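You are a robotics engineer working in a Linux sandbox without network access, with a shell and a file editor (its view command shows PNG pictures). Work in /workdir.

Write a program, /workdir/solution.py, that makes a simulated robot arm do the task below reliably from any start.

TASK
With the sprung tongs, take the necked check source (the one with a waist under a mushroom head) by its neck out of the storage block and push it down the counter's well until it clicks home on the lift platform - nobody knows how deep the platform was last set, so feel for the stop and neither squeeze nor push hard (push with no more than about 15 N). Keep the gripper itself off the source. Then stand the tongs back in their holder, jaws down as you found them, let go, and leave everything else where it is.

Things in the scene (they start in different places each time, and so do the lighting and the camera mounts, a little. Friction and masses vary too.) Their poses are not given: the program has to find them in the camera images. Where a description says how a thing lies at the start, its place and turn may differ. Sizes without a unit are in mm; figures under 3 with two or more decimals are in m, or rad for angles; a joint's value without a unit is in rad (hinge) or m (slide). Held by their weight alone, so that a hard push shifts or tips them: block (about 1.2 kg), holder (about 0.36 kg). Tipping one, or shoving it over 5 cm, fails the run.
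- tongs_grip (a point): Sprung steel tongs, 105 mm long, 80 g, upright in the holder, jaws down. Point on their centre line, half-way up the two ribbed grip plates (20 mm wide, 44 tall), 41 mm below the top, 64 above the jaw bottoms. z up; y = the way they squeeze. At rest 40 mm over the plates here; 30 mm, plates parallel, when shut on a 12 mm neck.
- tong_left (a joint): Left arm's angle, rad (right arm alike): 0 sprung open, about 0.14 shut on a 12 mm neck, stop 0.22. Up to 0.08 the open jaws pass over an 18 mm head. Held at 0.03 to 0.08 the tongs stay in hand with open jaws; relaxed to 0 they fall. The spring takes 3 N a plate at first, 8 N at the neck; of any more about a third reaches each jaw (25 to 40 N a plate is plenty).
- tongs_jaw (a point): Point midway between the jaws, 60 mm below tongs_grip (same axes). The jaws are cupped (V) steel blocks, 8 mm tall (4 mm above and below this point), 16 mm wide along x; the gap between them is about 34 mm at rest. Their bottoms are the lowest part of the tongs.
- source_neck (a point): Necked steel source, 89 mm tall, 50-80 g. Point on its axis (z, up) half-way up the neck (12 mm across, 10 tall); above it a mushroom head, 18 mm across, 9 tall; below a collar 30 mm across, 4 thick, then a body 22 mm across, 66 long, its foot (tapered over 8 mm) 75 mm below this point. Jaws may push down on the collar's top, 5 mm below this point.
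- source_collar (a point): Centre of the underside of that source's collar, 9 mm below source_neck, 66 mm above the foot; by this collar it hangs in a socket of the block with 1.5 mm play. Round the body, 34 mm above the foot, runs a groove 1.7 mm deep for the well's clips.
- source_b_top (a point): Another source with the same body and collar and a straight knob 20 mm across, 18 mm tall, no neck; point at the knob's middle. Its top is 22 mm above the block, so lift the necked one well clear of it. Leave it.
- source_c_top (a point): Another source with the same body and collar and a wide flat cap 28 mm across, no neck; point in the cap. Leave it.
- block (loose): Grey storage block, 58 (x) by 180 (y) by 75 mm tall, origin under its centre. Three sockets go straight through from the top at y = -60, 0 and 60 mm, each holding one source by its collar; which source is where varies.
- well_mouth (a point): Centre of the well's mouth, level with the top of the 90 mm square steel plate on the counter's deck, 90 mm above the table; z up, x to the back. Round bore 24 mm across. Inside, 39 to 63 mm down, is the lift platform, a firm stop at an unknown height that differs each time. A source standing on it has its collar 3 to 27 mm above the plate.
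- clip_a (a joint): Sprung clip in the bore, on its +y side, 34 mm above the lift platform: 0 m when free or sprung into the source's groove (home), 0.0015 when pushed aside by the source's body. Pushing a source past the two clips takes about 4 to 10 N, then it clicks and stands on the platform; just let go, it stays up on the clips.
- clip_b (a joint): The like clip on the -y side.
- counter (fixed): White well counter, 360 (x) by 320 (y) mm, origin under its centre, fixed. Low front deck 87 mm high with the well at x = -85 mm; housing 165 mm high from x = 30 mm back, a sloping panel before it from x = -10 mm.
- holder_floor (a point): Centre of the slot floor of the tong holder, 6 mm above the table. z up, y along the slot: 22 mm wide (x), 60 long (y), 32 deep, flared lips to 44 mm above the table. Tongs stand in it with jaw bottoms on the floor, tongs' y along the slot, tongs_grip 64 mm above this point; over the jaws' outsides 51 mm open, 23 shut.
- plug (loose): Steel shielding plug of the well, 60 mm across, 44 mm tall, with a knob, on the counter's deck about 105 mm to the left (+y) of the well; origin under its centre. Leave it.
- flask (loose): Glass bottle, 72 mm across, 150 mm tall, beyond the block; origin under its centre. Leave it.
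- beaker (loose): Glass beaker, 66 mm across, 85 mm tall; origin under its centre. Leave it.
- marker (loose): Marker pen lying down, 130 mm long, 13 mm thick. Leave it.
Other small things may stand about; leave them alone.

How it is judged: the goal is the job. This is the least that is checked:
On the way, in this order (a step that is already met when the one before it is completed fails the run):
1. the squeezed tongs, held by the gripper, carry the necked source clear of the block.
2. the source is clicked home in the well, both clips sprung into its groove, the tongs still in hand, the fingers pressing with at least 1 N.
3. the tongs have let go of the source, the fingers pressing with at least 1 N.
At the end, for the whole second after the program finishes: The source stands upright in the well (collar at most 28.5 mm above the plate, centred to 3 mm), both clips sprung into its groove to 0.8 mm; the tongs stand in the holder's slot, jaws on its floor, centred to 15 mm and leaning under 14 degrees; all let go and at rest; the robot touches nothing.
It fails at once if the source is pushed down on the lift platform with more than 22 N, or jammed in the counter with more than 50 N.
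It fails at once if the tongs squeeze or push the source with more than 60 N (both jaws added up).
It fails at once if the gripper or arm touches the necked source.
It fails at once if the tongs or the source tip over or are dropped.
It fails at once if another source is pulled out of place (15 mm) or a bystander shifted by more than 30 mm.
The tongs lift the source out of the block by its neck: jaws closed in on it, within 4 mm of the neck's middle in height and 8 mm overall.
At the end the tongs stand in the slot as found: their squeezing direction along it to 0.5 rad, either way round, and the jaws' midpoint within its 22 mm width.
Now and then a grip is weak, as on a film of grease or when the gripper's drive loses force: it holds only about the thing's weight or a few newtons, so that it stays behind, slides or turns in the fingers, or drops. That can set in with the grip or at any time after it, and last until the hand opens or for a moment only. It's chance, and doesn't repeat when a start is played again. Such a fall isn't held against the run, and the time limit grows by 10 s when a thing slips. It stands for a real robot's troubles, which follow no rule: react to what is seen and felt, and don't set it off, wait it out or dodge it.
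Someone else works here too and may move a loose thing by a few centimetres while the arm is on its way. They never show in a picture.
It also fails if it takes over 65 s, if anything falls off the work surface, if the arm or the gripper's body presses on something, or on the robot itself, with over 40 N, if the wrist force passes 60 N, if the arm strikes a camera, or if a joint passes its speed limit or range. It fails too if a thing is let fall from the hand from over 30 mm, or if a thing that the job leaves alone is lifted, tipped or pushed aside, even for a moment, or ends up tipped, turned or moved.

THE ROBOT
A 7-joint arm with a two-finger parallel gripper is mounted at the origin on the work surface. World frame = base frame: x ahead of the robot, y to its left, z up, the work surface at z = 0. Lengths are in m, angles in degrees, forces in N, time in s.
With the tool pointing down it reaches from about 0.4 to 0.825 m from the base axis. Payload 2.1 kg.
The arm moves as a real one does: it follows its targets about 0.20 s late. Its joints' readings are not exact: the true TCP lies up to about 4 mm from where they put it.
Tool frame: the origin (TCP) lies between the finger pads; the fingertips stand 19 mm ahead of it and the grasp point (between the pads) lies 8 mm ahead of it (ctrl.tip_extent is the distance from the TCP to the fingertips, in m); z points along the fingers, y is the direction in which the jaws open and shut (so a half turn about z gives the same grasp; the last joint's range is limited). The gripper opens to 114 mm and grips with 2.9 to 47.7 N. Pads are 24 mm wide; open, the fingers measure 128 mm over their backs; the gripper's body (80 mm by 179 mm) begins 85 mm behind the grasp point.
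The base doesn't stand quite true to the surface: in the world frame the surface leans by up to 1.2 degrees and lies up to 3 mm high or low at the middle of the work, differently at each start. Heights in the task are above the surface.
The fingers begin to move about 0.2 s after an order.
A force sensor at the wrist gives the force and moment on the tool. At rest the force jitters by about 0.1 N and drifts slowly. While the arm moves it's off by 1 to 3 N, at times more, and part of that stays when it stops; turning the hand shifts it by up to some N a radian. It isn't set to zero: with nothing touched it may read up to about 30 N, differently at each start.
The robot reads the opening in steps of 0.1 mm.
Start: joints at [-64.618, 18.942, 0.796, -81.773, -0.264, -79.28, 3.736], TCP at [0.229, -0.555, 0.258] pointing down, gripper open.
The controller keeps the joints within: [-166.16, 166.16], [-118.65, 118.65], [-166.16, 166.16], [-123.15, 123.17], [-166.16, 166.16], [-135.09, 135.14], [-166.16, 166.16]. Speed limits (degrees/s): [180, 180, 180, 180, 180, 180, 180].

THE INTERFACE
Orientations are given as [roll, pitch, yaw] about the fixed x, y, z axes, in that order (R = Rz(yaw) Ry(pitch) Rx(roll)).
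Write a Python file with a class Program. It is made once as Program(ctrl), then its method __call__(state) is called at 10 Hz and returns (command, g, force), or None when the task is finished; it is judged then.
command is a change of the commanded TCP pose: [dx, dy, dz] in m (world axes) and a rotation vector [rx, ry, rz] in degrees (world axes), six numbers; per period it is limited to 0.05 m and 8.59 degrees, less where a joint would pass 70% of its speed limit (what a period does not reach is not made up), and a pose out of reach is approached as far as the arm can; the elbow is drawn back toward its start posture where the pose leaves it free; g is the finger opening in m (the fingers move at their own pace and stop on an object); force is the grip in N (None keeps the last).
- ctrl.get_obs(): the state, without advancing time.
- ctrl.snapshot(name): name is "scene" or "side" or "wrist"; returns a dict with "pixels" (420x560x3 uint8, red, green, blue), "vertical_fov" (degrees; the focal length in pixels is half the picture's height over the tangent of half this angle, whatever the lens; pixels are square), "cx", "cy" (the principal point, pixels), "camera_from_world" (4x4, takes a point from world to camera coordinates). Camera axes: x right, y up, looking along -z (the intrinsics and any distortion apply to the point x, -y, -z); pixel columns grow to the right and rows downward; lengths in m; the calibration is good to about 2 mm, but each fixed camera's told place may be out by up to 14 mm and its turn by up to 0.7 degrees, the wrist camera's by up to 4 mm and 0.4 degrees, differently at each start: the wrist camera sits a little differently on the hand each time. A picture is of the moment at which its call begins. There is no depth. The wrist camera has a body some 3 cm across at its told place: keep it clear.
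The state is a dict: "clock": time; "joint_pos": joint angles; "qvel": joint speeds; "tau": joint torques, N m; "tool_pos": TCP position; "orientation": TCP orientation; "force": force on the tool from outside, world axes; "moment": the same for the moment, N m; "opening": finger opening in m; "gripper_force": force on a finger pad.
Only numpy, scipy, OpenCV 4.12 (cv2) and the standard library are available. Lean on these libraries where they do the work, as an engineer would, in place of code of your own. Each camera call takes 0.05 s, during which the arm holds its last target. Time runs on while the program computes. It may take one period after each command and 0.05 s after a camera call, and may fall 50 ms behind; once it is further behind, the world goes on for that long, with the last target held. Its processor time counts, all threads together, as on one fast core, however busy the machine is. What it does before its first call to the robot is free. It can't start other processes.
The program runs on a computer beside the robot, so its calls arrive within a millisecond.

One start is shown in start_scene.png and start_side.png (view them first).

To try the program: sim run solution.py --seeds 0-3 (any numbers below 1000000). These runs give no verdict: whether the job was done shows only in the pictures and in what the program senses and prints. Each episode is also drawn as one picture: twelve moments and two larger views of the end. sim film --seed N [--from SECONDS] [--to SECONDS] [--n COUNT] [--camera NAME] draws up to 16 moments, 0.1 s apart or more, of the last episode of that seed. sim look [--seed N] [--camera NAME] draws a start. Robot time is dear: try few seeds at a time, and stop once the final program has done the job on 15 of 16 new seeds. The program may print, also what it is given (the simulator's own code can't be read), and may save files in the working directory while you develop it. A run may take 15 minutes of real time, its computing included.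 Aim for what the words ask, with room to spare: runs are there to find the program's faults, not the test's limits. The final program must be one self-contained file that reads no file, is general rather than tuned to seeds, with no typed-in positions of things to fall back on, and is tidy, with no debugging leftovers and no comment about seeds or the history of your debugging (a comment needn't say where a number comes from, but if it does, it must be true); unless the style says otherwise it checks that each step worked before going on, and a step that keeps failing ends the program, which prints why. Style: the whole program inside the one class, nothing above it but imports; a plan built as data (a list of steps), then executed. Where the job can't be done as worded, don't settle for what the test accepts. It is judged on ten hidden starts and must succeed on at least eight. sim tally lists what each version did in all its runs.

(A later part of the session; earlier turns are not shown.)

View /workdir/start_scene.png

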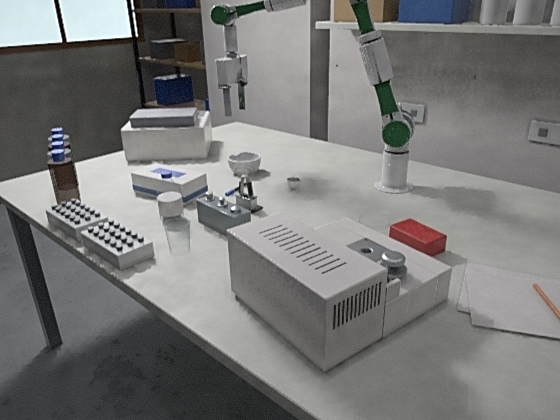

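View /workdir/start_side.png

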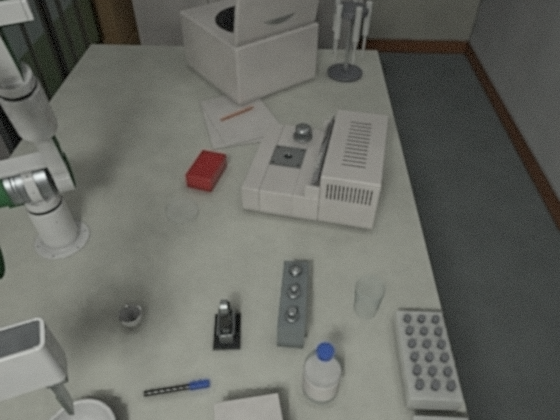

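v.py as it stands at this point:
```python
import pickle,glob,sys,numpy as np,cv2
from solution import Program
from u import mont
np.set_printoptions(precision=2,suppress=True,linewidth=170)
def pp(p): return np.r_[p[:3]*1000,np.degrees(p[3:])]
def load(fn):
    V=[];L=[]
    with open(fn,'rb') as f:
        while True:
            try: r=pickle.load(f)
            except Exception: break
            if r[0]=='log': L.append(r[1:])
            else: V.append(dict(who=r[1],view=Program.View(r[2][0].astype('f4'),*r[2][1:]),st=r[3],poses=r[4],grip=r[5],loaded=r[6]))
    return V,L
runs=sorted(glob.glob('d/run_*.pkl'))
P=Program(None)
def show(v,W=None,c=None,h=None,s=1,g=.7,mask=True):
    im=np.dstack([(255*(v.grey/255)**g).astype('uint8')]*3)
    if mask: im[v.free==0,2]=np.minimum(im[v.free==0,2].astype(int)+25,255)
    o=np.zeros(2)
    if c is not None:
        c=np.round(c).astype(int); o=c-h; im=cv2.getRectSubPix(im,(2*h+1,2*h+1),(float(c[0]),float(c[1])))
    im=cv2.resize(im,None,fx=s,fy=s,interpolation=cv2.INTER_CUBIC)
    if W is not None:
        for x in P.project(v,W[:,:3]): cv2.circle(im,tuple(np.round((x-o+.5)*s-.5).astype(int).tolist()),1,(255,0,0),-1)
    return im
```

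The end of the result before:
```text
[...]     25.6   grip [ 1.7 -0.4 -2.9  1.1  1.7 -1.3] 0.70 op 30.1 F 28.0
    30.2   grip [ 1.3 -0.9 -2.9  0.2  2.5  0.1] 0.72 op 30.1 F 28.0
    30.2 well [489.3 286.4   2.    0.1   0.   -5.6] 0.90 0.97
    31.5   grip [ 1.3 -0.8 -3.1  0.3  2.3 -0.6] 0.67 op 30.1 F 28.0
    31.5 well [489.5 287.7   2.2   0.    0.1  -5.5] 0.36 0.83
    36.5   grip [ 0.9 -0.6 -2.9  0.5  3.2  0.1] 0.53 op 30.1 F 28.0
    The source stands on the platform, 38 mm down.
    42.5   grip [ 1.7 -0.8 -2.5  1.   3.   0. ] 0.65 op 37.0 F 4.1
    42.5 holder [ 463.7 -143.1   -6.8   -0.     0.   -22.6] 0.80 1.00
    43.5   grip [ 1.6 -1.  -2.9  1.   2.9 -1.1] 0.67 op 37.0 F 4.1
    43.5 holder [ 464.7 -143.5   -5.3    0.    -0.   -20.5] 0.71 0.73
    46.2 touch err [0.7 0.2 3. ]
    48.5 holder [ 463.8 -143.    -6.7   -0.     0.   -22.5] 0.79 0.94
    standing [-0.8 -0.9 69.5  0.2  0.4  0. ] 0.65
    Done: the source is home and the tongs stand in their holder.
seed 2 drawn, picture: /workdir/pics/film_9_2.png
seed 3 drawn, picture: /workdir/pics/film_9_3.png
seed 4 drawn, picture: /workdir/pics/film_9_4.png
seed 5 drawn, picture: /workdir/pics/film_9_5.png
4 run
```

```bash
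cd /workdir; cat > t8.py <<'E'
from v import *
ims=[]
for f in runs[int(sys.argv[1]):int(sys.argv[2])]:
  V,L=load(f); k=0
  for i,x in enumerate(V[:-1]):
    if x['who']=='locate':
      n=min(x['poses'],key=lambda k:np.linalg.norm(x['poses'][k][:2]-x['st']['tool_pos'][:2]-[.03,0]))
      if n==sys.argv[3] and k<2:
        k+=1; W=P.placed(P.outlines[n],V[i+1]['poses'][n]); c=P.project(x['view'],W[:,:3]).mean(0)
        ims.append(show(x['view'],W,c,120,4,mask=False)[240:720])
mont(ims,2)
E
python3 t8.py 2 6 block; python3 -c "
from v import *
V,L=load([r for r in runs if '141282' in r][0])
m0=None
for st,t,o,n in L:
  if 'push' in n or 'release' in n: 
    if m0 is None: f0,m0=st['force'],st['moment']
    print('%.1f'%st['clock'],st['tool_pos']*1000,t*1000,st['force']-f0,st['moment']-m0,round(st['opening']*1000,1),round(st['gripper_force'],1))
print([(round(x['st']['clock'],1),pp(x['grip'])) for x in V if 21<x['st']['clock']<29])
"
```

View /workdir/m.png

```text
21.5 [590.59 208.02 239.46] [590.39 207.54 237.6 ] [0. 0. 0.] [0. 0. 0.] 30.1 28.0
21.6 [590.72 208.07 239.11] [590.39 207.54 236.4 ] [ 0.08 -0.06  0.05] [ 0.01 -0.   -0.  ] 30.1 28.0
21.7 [590.92 208.14 238.69] [590.39 207.54 235.2 ] [-0.13  0.03  0.43] [0.   0.01 0.01] 30.1 28.0
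21.8 [591.1  208.21 237.89] [590.39 207.54 234.  ] [ 0.11 -0.15  0.29] [ 0.   -0.01 -0.  ] 30.1 28.0
21.9 [590.87 208.13 236.41] [590.39 207.54 232.8 ] [ 0.27 -0.39  0.18] [ 0.  0. -0.] 30.1 28.0
22.0 [590.7  208.07 234.96] [590.39 207.54 231.6 ] [-0.04 -0.37  0.28] [0.01 0.01 0.  ] 30.1 28.0
22.1 [590.56 208.01 233.15] [590.39 207.54 230.4 ] [ 0.2  -0.11  0.27] [-0.01  0.01  0.  ] 30.1 28.0
22.2 [590.54 208.   232.14] [590.39 207.54 229.2 ] [0.34 0.1  0.25] [-0.    0.01  0.01] 30.1 28.0
22.3 [590.52 207.99 231.01] [590.39 207.54 228.  ] [0.16 0.07 0.16] [-0.    0.01 -0.  ] 30.1 28.0
22.4 [590.51 207.98 229.82] [590.39 207.54 226.8 ] [ 0.19 -0.16  0.24] [0.01 0.   0.01] 30.1 28.0
22.5 [590.5  207.98 228.62] [590.39 207.54 225.6 ] [ 0.16 -0.09 -0.01] [ 0.  0. -0.] 30.1 28.0
22.6 [590.5  207.99 227.42] [590.39 207.54 224.4 ] [ 0.16 -0.3   0.23] [ 0.    0.01 -0.  ] 30.1 28.0
22.8 [590.48 207.98 225.8 ] [590.39 207.54 223.2 ] [-0.12 -0.19  0.22] [ 0. -0. -0.] 30.1 28.0
22.9 [590.51 207.99 224.86] [590.39 207.54 222.  ] [0.11 0.02 0.2 ] [ 0.  0. -0.] 30.1 28.0
23.0 [590.5  207.98 223.76] [590.39 207.54 220.8 ] [-0.06 -0.04  0.04] [-0.01  0.    0.  ] 30.1 28.0
23.1 [590.5  207.98 222.59] [590.39 207.54 219.6 ] [-0.05  0.2   0.07] [-0.  0. -0.] 30.1 28.0
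23.2 [590.5  207.99 221.41] [590.39 207.54 218.4 ] [ 0.11 -0.14  0.28] [-0.01  0.   -0.  ] 30.1 28.0
23.3 [590.5  207.98 220.21] [590.39 207.54 217.2 ] [ 0.22 -0.01  0.16] [-0.    0.01  0.  ] 30.1 28.0
23.4 [590.48 207.98 218.6 ] [590.39 207.54 216.  ] [0.05 0.15 0.18] [ 0. -0. -0.] 30.1 28.0
23.5 [590.51 207.99 217.66] [590.39 207.54 214.8 ] [-0.08 -0.03  0.31] [ 0.    0.01 -0.01] 30.1 28.0
23.6 [590.51 207.98 216.56] [590.39 207.54 213.6 ] [0.23 0.03 0.38] [ 0. -0. -0.] 30.1 28.0
23.7 [590.5  207.98 215.39] [590.39 207.54 212.4 ] [ 0.01 -0.01  0.37] [0. 0. 0.] 30.1 28.0
23.8 [590.5  207.98 214.21] [590.39 207.54 211.2 ] [ 0.06 -0.16  0.41] [-0.  0.  0.] 30.1 28.0
23.9 [590.5  207.98 213.01] [590.39 207.54 210.  ] [-0.08 -0.21  0.36] [-0.    0.01 -0.01] 30.1 28.0
24.1 [590.48 207.98 211.4 ] [590.39 207.54 208.8 ] [ 0.08 -0.01  0.01] [-0.01  0.    0.  ] 30.1 28.0
24.2 [590.51 207.99 210.46] [590.39 207.54 207.6 ] [0.28 0.2  0.17] [-0.    0.01 -0.  ] 30.1 28.0
24.3 [590.45 207.9  209.37] [590.39 207.54 206.4 ] [ 0.19 -0.02  0.1 ] [-0.02 -0.01  0.01] 30.1 28.0
24.4 [590.58 207.89 208.67] [590.39 207.54 205.2 ] [-0.09 -0.15  1.72] [-0.02  0.05 -0.  ] 30.1 28.0
24.5 [590.81 207.86 207.7 ] [590.39 207.54 204.  ] [ 0.1  -0.34  2.37] [-0.04  0.01  0.  ] 30.1 28.0
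24.6 [591.07 207.91 206.4 ] [590.39 207.54 202.8 ] [ 0.33 -0.35  1.7 ] [-0.06 -0.04  0.01] 30.1 28.0
24.7 [591.07 207.95 204.29] [590.39 207.54 201.6 ] [ 0.19 -0.44  1.24] [-0.08 -0.04 -0.  ] 30.1 28.0
24.8 [591.04 207.97 203.15] [590.39 207.54 200.4 ] [ 0.06 -0.08  1.12] [-0.09 -0.05  0.  ] 30.1 28.0
24.9 [591.03 208.01 202.04] [590.39 207.54 199.2 ] [ 0.34 -0.24  1.05] [-0.09 -0.05  0.01] 30.1 28.0
25.0 [591.02 208.04 200.91] [590.39 207.53 198.  ] [ 0.31 -0.04  1.06] [-0.1  -0.06 -0.01] 30.1 28.0
25.1 [591.02 208.06 199.76] [590.39 207.52 196.8 ] [ 0.28 -0.22  1.02] [-0.1  -0.05  0.  ] 30.1 28.0
25.2 [591.02 208.08 198.59] [590.39 207.51 196.2 ] [ 0.35 -0.14  1.01] [-0.1  -0.06  0.  ] 30.1 28.0
25.4 [590.98 208.09 197.01] [590.39 207.5  195.6 ] [ 0.15 -0.3   0.75] [-0.11 -0.09 -0.  ] 30.1 28.0
25.5 [590.89 208.08 196.32] [590.41 207.5  195.  ] [ 0.13 -0.18  0.91] [-0.09 -0.12 -0.01] 30.1 28.0
25.6 [590.83 208.08 195.76] [590.44 207.5  194.4 ] [ 0.42 -0.16  1.4 ] [-0.09 -0.14 -0.01] 30.1 28.0
25.7 [590.78 208.06 195.17] [590.49 207.5  193.8 ] [ 0.6  -0.26  1.06] [-0.08 -0.16  0.01] 30.1 28.0
25.8 [590.74 208.06 194.57] [590.53 207.5  193.2 ] [ 0.68 -0.26  1.24] [-0.07 -0.16 -0.01] 30.1 28.0
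25.9 [590.71 208.05 193.96] [590.58 207.5  192.6 ] [ 0.78 -0.19  1.02] [-0.06 -0.16 -0.  ] 30.1 28.0
26.0 [590.71 208.03 193.12] [590.64 207.5  192.  ] [ 0.68 -0.19  1.39] [-0.05 -0.18 -0.01] 30.1 28.0
26.1 [590.72 208.02 192.63] [590.69 207.5  191.4 ] [ 0.67 -0.43  1.09] [-0.05 -0.16 -0.  ] 30.1 28.0
26.2 [590.73 208.02 192.07] [590.74 207.5  190.8 ] [ 0.54 -0.13  1.11] [-0.03 -0.16 -0.  ] 30.1 28.0
26.3 [590.76 208.01 191.48] [590.79 207.5  190.2 ] [ 0.54 -0.23  0.93] [-0.04 -0.16 -0.  ] 30.1 28.0
26.4 [590.79 208.   190.87] [590.84 207.5  189.6 ] [ 0.59 -0.03  1.  ] [-0.04 -0.17 -0.  ] 30.1 28.0
26.5 [590.82 208.   190.27] [590.89 207.5  189.  ] [ 0.55 -0.18  0.95] [-0.03 -0.16 -0.01] 30.1 28.0
26.7 [590.86 208.   189.45] [590.92 207.5  188.4 ] [ 0.53 -0.36  1.25] [-0.02 -0.15  0.  ] 30.1 28.0
26.8 [590.9  207.99 188.97] [590.95 207.5  187.8 ] [ 0.41 -0.41  1.22] [-0.03 -0.13  0.  ] 30.1 28.0
26.9 [590.94 207.99 188.43] [590.97 207.5  187.2 ] [ 0.36 -0.31  1.07] [-0.03 -0.12 -0.01] 30.1 28.0
27.0 [590.97 207.98 187.86] [591.  207.5 186.6] [ 0.27 -0.32  0.95] [-0.02 -0.12 -0.01] 30.1 28.0
27.1 [591.   207.98 187.26] [591.01 207.5  186.  ] [ 0.3  -0.01  1.07] [-0.02 -0.11  0.  ] 30.1 28.0
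27.2 [591.03 207.98 186.66] [591.01 207.5  185.4 ] [ 0.46 -0.27  1.14] [-0.02 -0.1  -0.01] 30.1 28.0
27.4 [591.05 207.97 185.7 ] [591.02 207.5  184.8 ] [ 0.1  -0.11  0.85] [-0.01 -0.1   0.  ] 30.1 28.0
27.5 [591.08 207.97 185.32] [591.03 207.5  184.2 ] [ 0.35 -0.14  1.03] [-0.02 -0.1  -0.  ] 30.1 28.0
27.6 [591.1  207.96 184.82] [591.03 207.5  183.6 ] [ 0.34 -0.37  1.08] [-0.02 -0.09  0.  ] 30.1 28.0
27.7 [591.11 207.96 184.26] [591.03 207.5  183.  ] [ 0.49 -0.24  1.07] [-0.02 -0.09 -0.  ] 30.1 28.0
27.8 [591.1  207.97 183.63] [591.03 207.5  182.4 ] [ 0.42 -0.04  0.91] [-0.01 -0.09  0.  ] 30.1 28.0
27.9 [591.04 207.98 182.88] [591.05 207.5  181.8 ] [ 0.34 -0.17  0.36] [-0.   -0.11  0.  ] 30.1 28.0
28.1 [590.92 207.99 181.69] [591.07 207.5  181.2 ] [ 0.51  0.23 -0.49] [ 0.01 -0.13 -0.  ] 30.1 28.0
28.2 [590.96 207.99 181.49] [591.07 207.5  180.6 ] [ 0.54  0.09 -0.25] [ 0.02 -0.09 -0.  ] 30.1 28.0
28.3 [590.97 208.   180.98] [591.08 207.5  180.  ] [ 0.35 -0.01 -0.57] [ 0.02 -0.1   0.  ] 30.1 28.0
28.4 [590.95 208.   180.36] [591.08 207.5  179.4 ] [ 0.51  0.14 -0.7 ] [ 0.02 -0.09 -0.01] 30.1 28.0
28.5 [590.96 208.03 179.91] [591.08 207.5  178.8 ] [ 0.22  0.26 -0.37] [ 0.03 -0.05  0.01] 30.1 28.0
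28.6 [591.06 207.97 179.6 ] [591.08 207.5  178.2 ] [ 0.15 -0.07 -0.01] [ 0.    0.01 -0.  ] 30.1 28.0
28.8 [591.22 207.84 179.07] [591.08 207.5  177.6 ] [ 0.33 -0.09  1.45] [0.01 0.02 0.  ] 30.1 28.0
28.9 [591.27 207.79 179.02] [591.08 207.5  177.  ] [0.09 0.03 3.06] [ 0.01  0.01 -0.  ] 30.1 28.0
29.0 [591.31 207.71 178.97] [591.08 207.5  176.4 ] [ 0.17 -0.02  4.77] [0. 0. 0.] 30.1 28.0
29.1 [591.35 207.6  178.91] [591.08 207.5  175.8 ] [ 0.11 -0.07  6.97] [0.01 0.01 0.  ] 30.1 28.0
29.2 [591.37 207.46 178.85] [591.08 207.5  175.2 ] [-0.12 -0.23  8.59] [-0.01  0.03  0.  ] 30.1 28.0
29.3 [591.54 207.38 178.81] [591.07 207.5  174.6 ] [-0.3  -0.12  9.73] [-0.04  0.1  -0.  ] 30.1 28.0
29.4 [591.73 207.29 178.77] [591.07 207.5  179.77] [-0.61 -0.26 11.04] [-0.07  0.16 -0.  ] 30.1 28.0
29.5 [591.8  207.24 178.75] [591.07 207.5  179.77] [-0.86 -0.22 11.56] [-0.08  0.19 -0.01] 30.1 28.0
29.6 [591.5  207.18 178.75] [591.07 207.5  179.77] [-0.17 -0.01 11.06] [-0.    0.   -0.01] 30.1 28.0
29.7 [591.43 207.2  178.75] [591.07 207.5  179.77] [-0.25  0.   10.57] [-0.01 -0.01 -0.  ] 30.1 28.0
29.9 [591.41 207.26 178.78] [591.07 207.5  179.77] [-0.11 -0.17  9.41] [-0.04 -0.02 -0.  ] 30.1 28.0
30.0 [591.42 207.22 178.78] [591.07 207.5  179.77] [-0.22 -0.22  9.25] [-0.02 -0.02 -0.01] 30.1 28.0
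30.1 [591.42 207.23 178.78] [591.07 207.5  179.77] [-0.19 -0.07  9.06] [-0.04 -0.02 -0.02] 30.1 28.0
30.2 [591.39 207.14 178.77] [591.07 207.5  179.77] [-0.24 -0.04  9.  ] [-0.05 -0.02 -0.01] 30.3 16.1
30.3 [591.7  207.71 178.64] [591.07 207.5  179.77] [-0.12  0.31  7.85] [ 0.03  0.01 -0.  ] 32.6 3.5
30.4 [591.82 207.64 178.65] [591.07 207.5  179.77] [-0.19 -0.06  7.72] [-0.03 -0.02 -0.01] 35.6 2.7
30.5 [591.86 207.53 178.67] [591.07 207.5  179.77] [-0.22 -0.12  7.36] [-0.04 -0.03 -0.01] 36.9 2.5
30.6 [591.86 207.47 178.68] [591.07 207.5  179.77] [-0.   -0.17  7.47] [-0.04 -0.03 -0.01] 37.0 2.4
30.7 [591.86 207.45 178.67] [591.07 207.5  181.28] [-0.06 -0.07  7.45] [-0.04 -0.03  0.  ] 37.0 2.5
30.8 [591.82 207.43 178.68] [591.07 207.5  185.24] [ 0.1  -0.02  7.31] [-0.03 -0.04 -0.01] 37.0 2.5
30.9 [591.43 207.43 178.73] [591.07 207.5  190.85] [ 0.   -0.11  6.26] [ 0.   -0.07  0.  ] 37.0 3.0
31.0 [590.2  207.35 179.1 ] [591.07 207.5  197.27] [ 0.05 -0.03  1.77] [ 0.04 -0.07  0.  ] 37.0 4.2
31.1 [588.49 206.6  181.26] [591.07 207.5  203.7 ] [ 0.17  0.01 -0.02] [-0.    0.01  0.  ] 37.0 4.2
31.2 [588.94 206.74 187.73] [591.07 207.5  209.3 ] [0.25 0.01 0.34] [ 0.01  0.   -0.  ] 37.0 4.2
31.3 [590.54 207.4  195.4 ] [591.07 207.5  213.27] [ 0.46 -0.05  0.29] [ 0.02 -0.    0.  ] 37.0 4.2
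31.4 [591.38 208.04 202.39] [591.07 207.5  214.77] [ 0.12 -0.36  0.77] [ 0.01 -0.02 -0.  ] 37.0 4.2
[(22.0, array([ 0.84, -0.7 , -5.04,  0.07,  0.83, -1.23])), (22.6, array([ 1.19, -0.58, -4.57, -0.08,  0.9 , -0.66])), (23.3, array([ 0.93, -0.62, -4.85, -0.1 ,  0.98, -0.34])), (23.9, array([ 0.93, -0.62, -4.45, -0.23,  1.45, -0.72])), (24.6, array([ 1.19, -0.52, -4.64, -0.03,  0.78, -0.49])), (25.2, array([ 1.12, -0.62, -4.16, -0.19,  1.46, -1.09])), (25.9, array([ 1.07, -0.41, -3.4 , -0.24,  2.31, -1.94])), (26.5, array([ 1.34, -0.41, -2.79, -0.39,  2.54, -1.64])), (27.2, array([ 1.67, -0.28, -2.04, -0.42,  2.83, -1.96])), (27.9, array([ 1.94, -0.19, -1.59, -0.39,  2.87, -2.02])), (28.6, array([ 2.11, -0.12, -1.28, -0.44,  2.93, -1.99]))]
```

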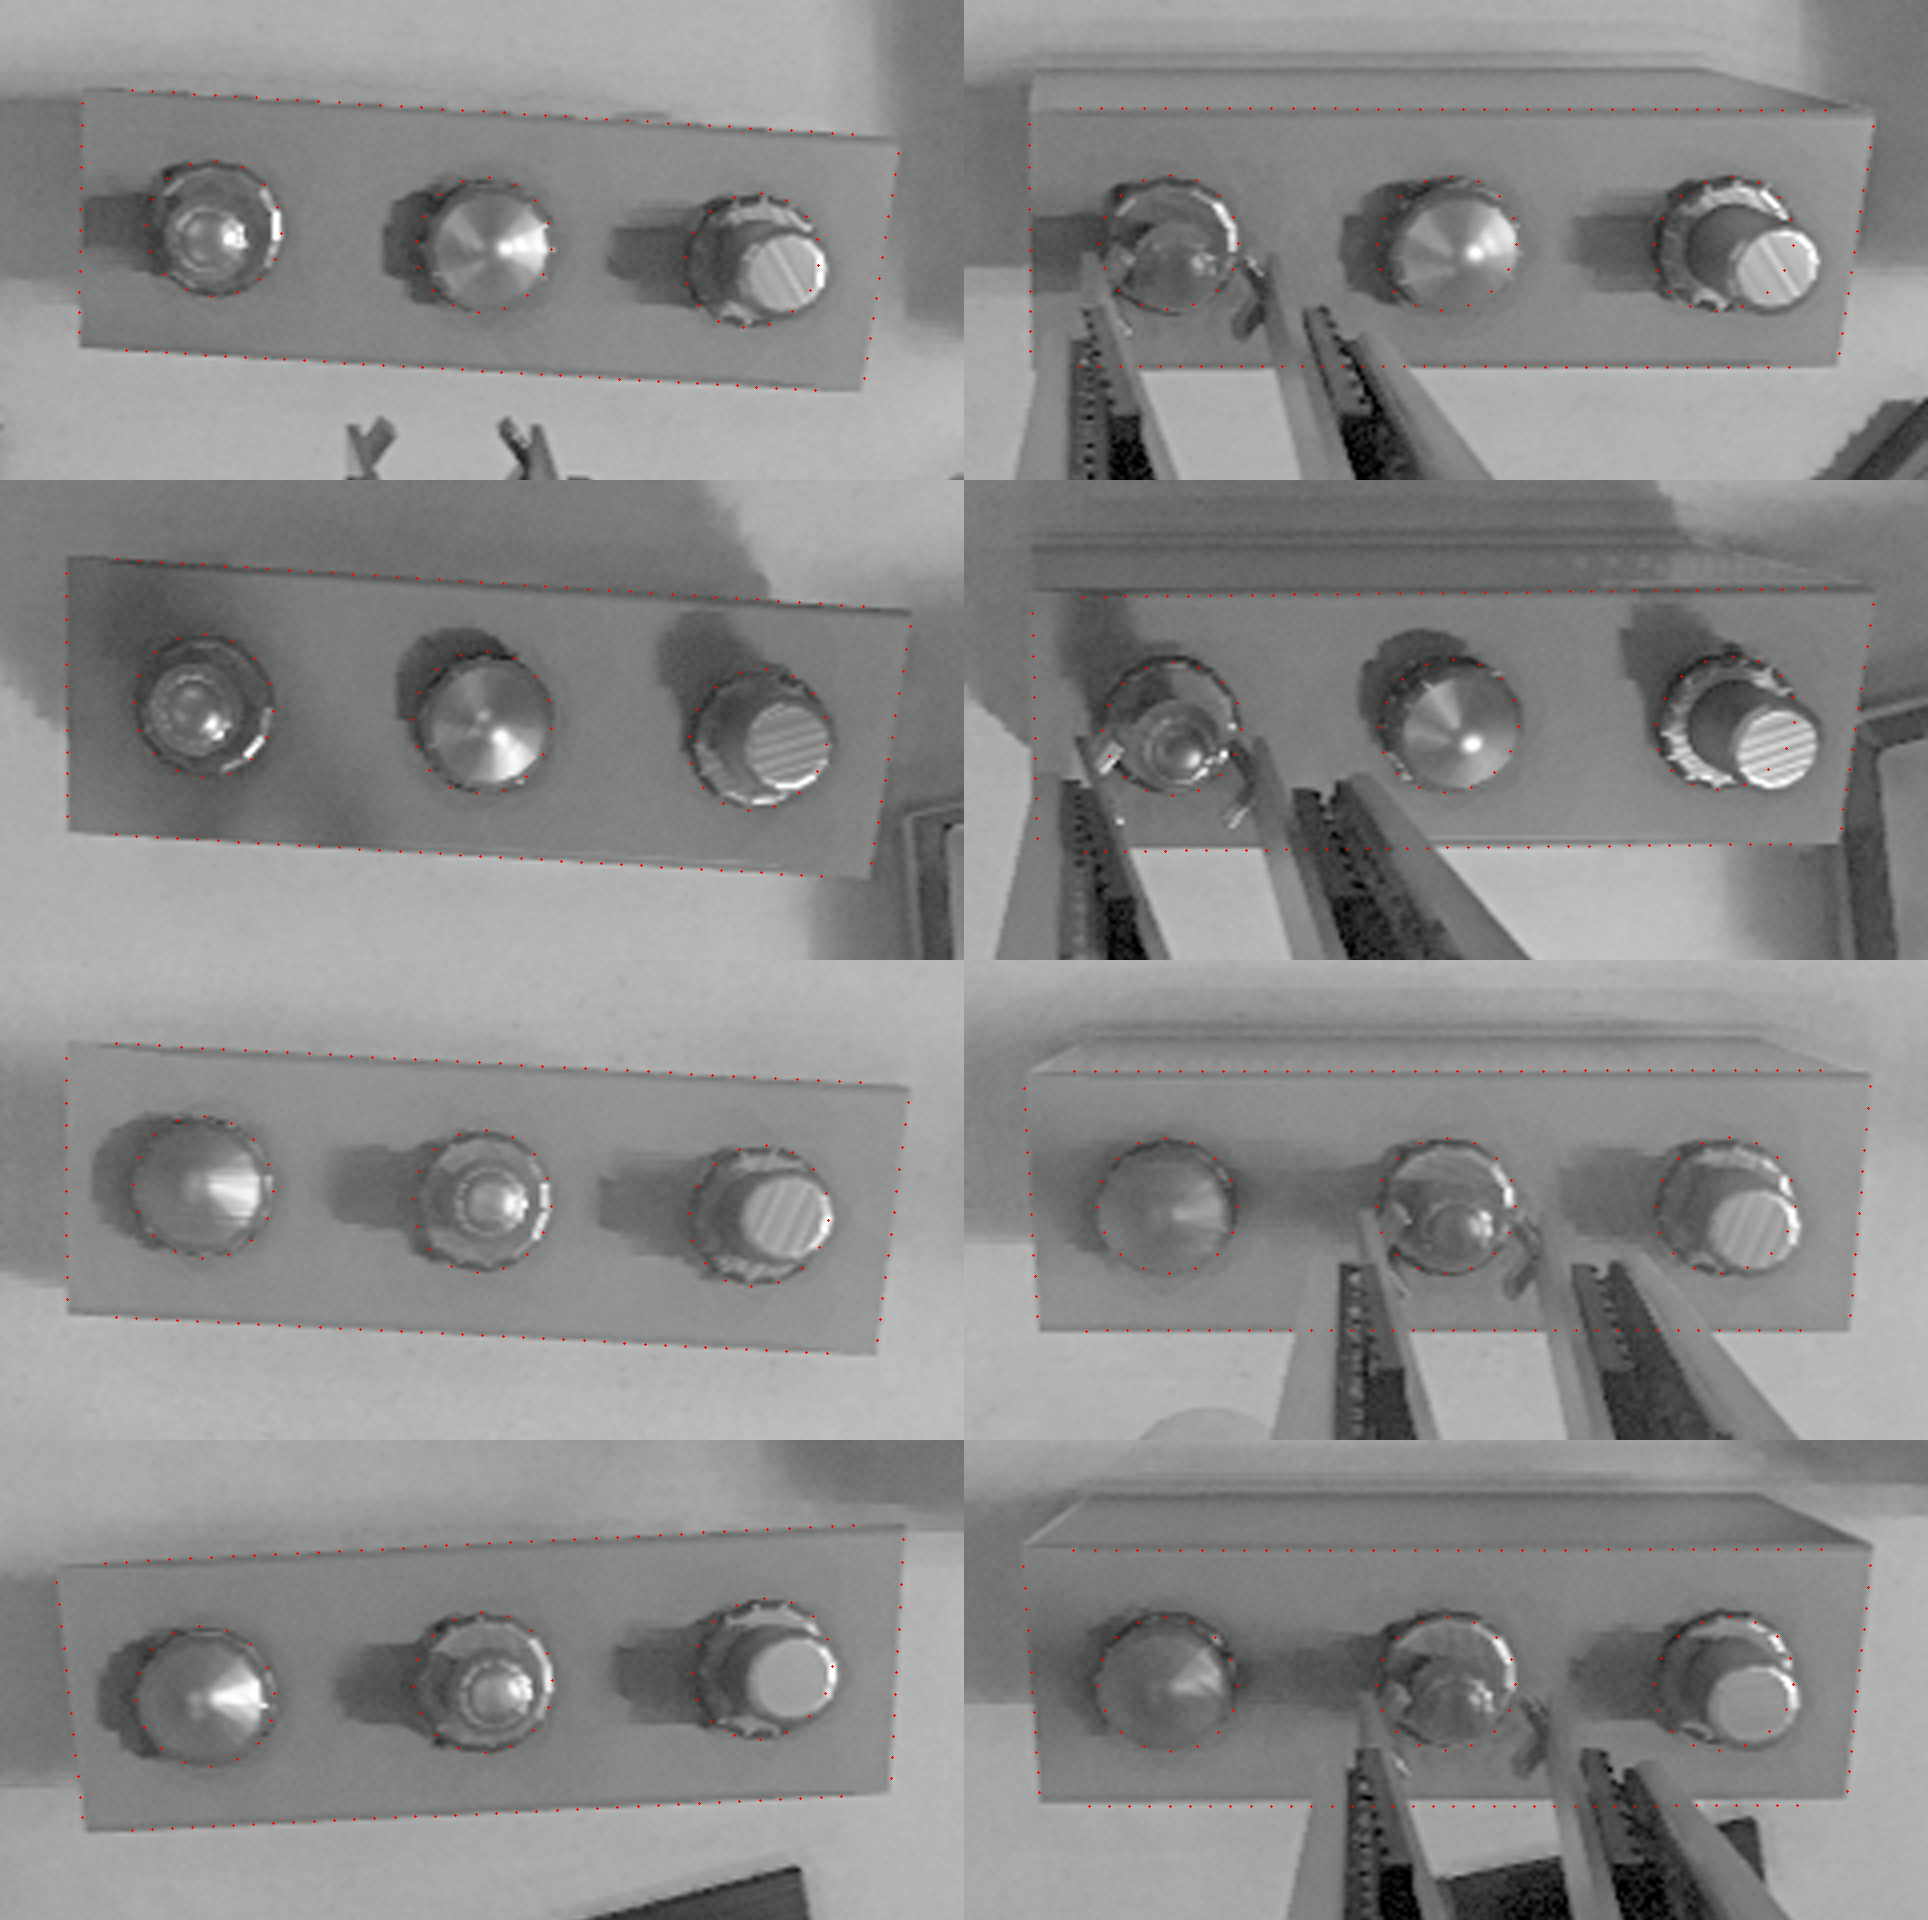

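```bash
cd /workdir; cat > t9.py <<'E'
from v import *
from scipy.optimize import least_squares
names='bx cy sy sz pf pi po pb ai ao va vl vx cr fr'.split()
x0=np.array([7,7,11,36.6,10,11.3,15,9.3,9.5,11.3,7.2,2.6,0,15,11])
def outline(x,opening,loaded):
    bx,cy,sy,sz,pf,pi,po,pb,ai,ao,va,vl,vx,cr,fr=x/1000
    line=P.line
    bow = [(-sy,sz), (-cy, 0.041), (cy, 0.041), (sy,sz)]
    edges = [line((-bx, *a), (-bx, *b), count, margin=0.2) for a, b, count in zip(bow, bow[1:], (3, 6, 3))]
    edges += [line((-0.007, *corner), (0.007, *corner), 4, margin=0.2) for corner in bow[1:3]]
    edges += [line((-0.007, *corner), (-0.002, *corner), 3, margin=0.2) for corner in bow[::3]]
    hinge = np.array([0, 0.0105, 0.036])
    swing = np.r_[hinge, np.clip((opening - 0.030) / 0.092, -0.02, 0.14), 0, 0]
    for side in (1, -1):
        arm = [line((pf, 0.0113, -0.022), (pf, 0.015, -0.022), 5, dark=1, margin=0.3)]
        if side > 0:
            arm += [line((0.010, po, -0.022), (0.010, po, -0.014), 3, dark=1),
                    line((-pb, 0.015, 0.022), (-pb, 0.012, 0.022), 5, dark=1, margin=0.3),
                    line((0.007, ai, -0.010), (0.007, ai, 0.030), 4)]
        else:
            arm += [line((-0.007, ai, -0.020), (-0.007, ai, 0.015), 4),
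                    line((0.010, pi, -0.016), (0.010, pi, -0.022), 2, dark=1)]
        if not loaded:
            arm += [line((0.007, ao, -0.032), (0.007, ao, -0.060), 3),
                    line((0, va, -0.056), (0.007, vl, -0.056), 4, margin=0.2)]
            if side < 0:
                arm += [line((0, va, -0.064), (-0.007, vl, -0.064), 4, margin=0.3)]
        arm = np.vstack(arm); arm[:, :3] -= hinge
        edges.append(P.placed(arm, swing) * (1, side, 1, side, 1, side, 1))
    if loaded:
        for radius,r0, below in ((cr,.015, 0.068), (fr,.011, 0.127)):
            rim = P.circle((0, 0, -below), radius, 24); edges.append(rim[rim[:, 0] > 0.2 * radius])
    return np.vstack(edges)
D=[]
for ri,f in enumerate(runs[2:6]):
    V,L=load(f); T=[(x,V[i+1]) for i,x in enumerate(V[:-1]) if x['who']=='track_tongs']
    a=[t for t in T if t[1]['who']=='locate' and not t[0]['loaded']][0]; b=[t for t in T if t[1]['who']=='locate' and t[0]['loaded']][0]
    for x,n in (a,b): D.append([x['view'],x['st']['opening'],x['loaded'],n['grip'].copy(),ri])
x=x0.astype(float)
E=[]
for v,o,l,g,ri in D:
    pix,n,off,sl=P.profiles(v,P.placed(P.placed(outline(x,o,l),g),v.hand),1.5); E.append((pix+off[sl.argmax(1),None]*n,n,np.clip((sl.max(1)-2)/8,0,1)))
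for dz in (None,):
  def f(y):
    r=[]
    for k,((v,o,l,g,ri),(e,n,w)) in enumerate(zip(D,E)):
        q=y[15+5*k:20+5*k]; g=np.r_[q[:2]/1000,-.008,q[2:]/57.3]
        r.append(((P.project(v,P.placed(P.placed(outline(y[:15],o,l),g),v.hand)[:,:3])-e)*n).sum(1)*w)
    return np.concatenate(r+[(y[:15]-x0)*.5])
  s=least_squares(f,np.r_[x,np.concatenate([np.r_[d[3][:2]*1000-[1.3,.4],d[3][3:]*57.3] for d in D])],loss='soft_l1',f_scale=.3)
  print(dict(zip(names,s.x[:15].round(2).tolist()))); print(s.x[15:].reshape(-1,5),np.median(abs(s.fun)))
ims=[]
for k,(v,o,l,g,ri) in enumerate(D):
    q=s.x[15+5*k:20+5*k]; g=np.r_[q[:2]/1000,-.008,q[2:]/57.3]
    ims.append(show(v,P.placed(P.placed(outline(s.x[:15],o,l),g),v.hand),(315,255),66,4,mask=False))
mont(ims,4)
E
python3 t9.py
```

View /workdir/m.png

```text
{'bx': 7.27, 'cy': 7.43, 'sy': 11.42, 'sz': 36.16, 'pf': 10.54, 'pi': 10.99, 'po': 15.08, 'pb': 9.05, 'ai': 8.96, 'ao': 11.17, 'va': 7.66, 'vl': 2.98, 'vx': 0.0, 'cr': 14.62, 'fr': 10.77}
[[-0.31 -1.33  1.06  0.56 -0.38]
 [-0.54 -1.08  0.05  0.39  0.31]
 [-0.89 -2.65  0.23  0.37  0.07]
 [-1.21 -1.66  0.37  1.65  0.88]
 [-1.29 -0.62 -0.23  1.43 -1.26]
 [-1.63 -0.68 -0.02  1.47 -0.19]
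 [-0.51 -0.4   0.55 -0.7  -0.3 ]
 [-0.87 -0.58  0.13 -1.    0.51]] 0.20881441488435734
```

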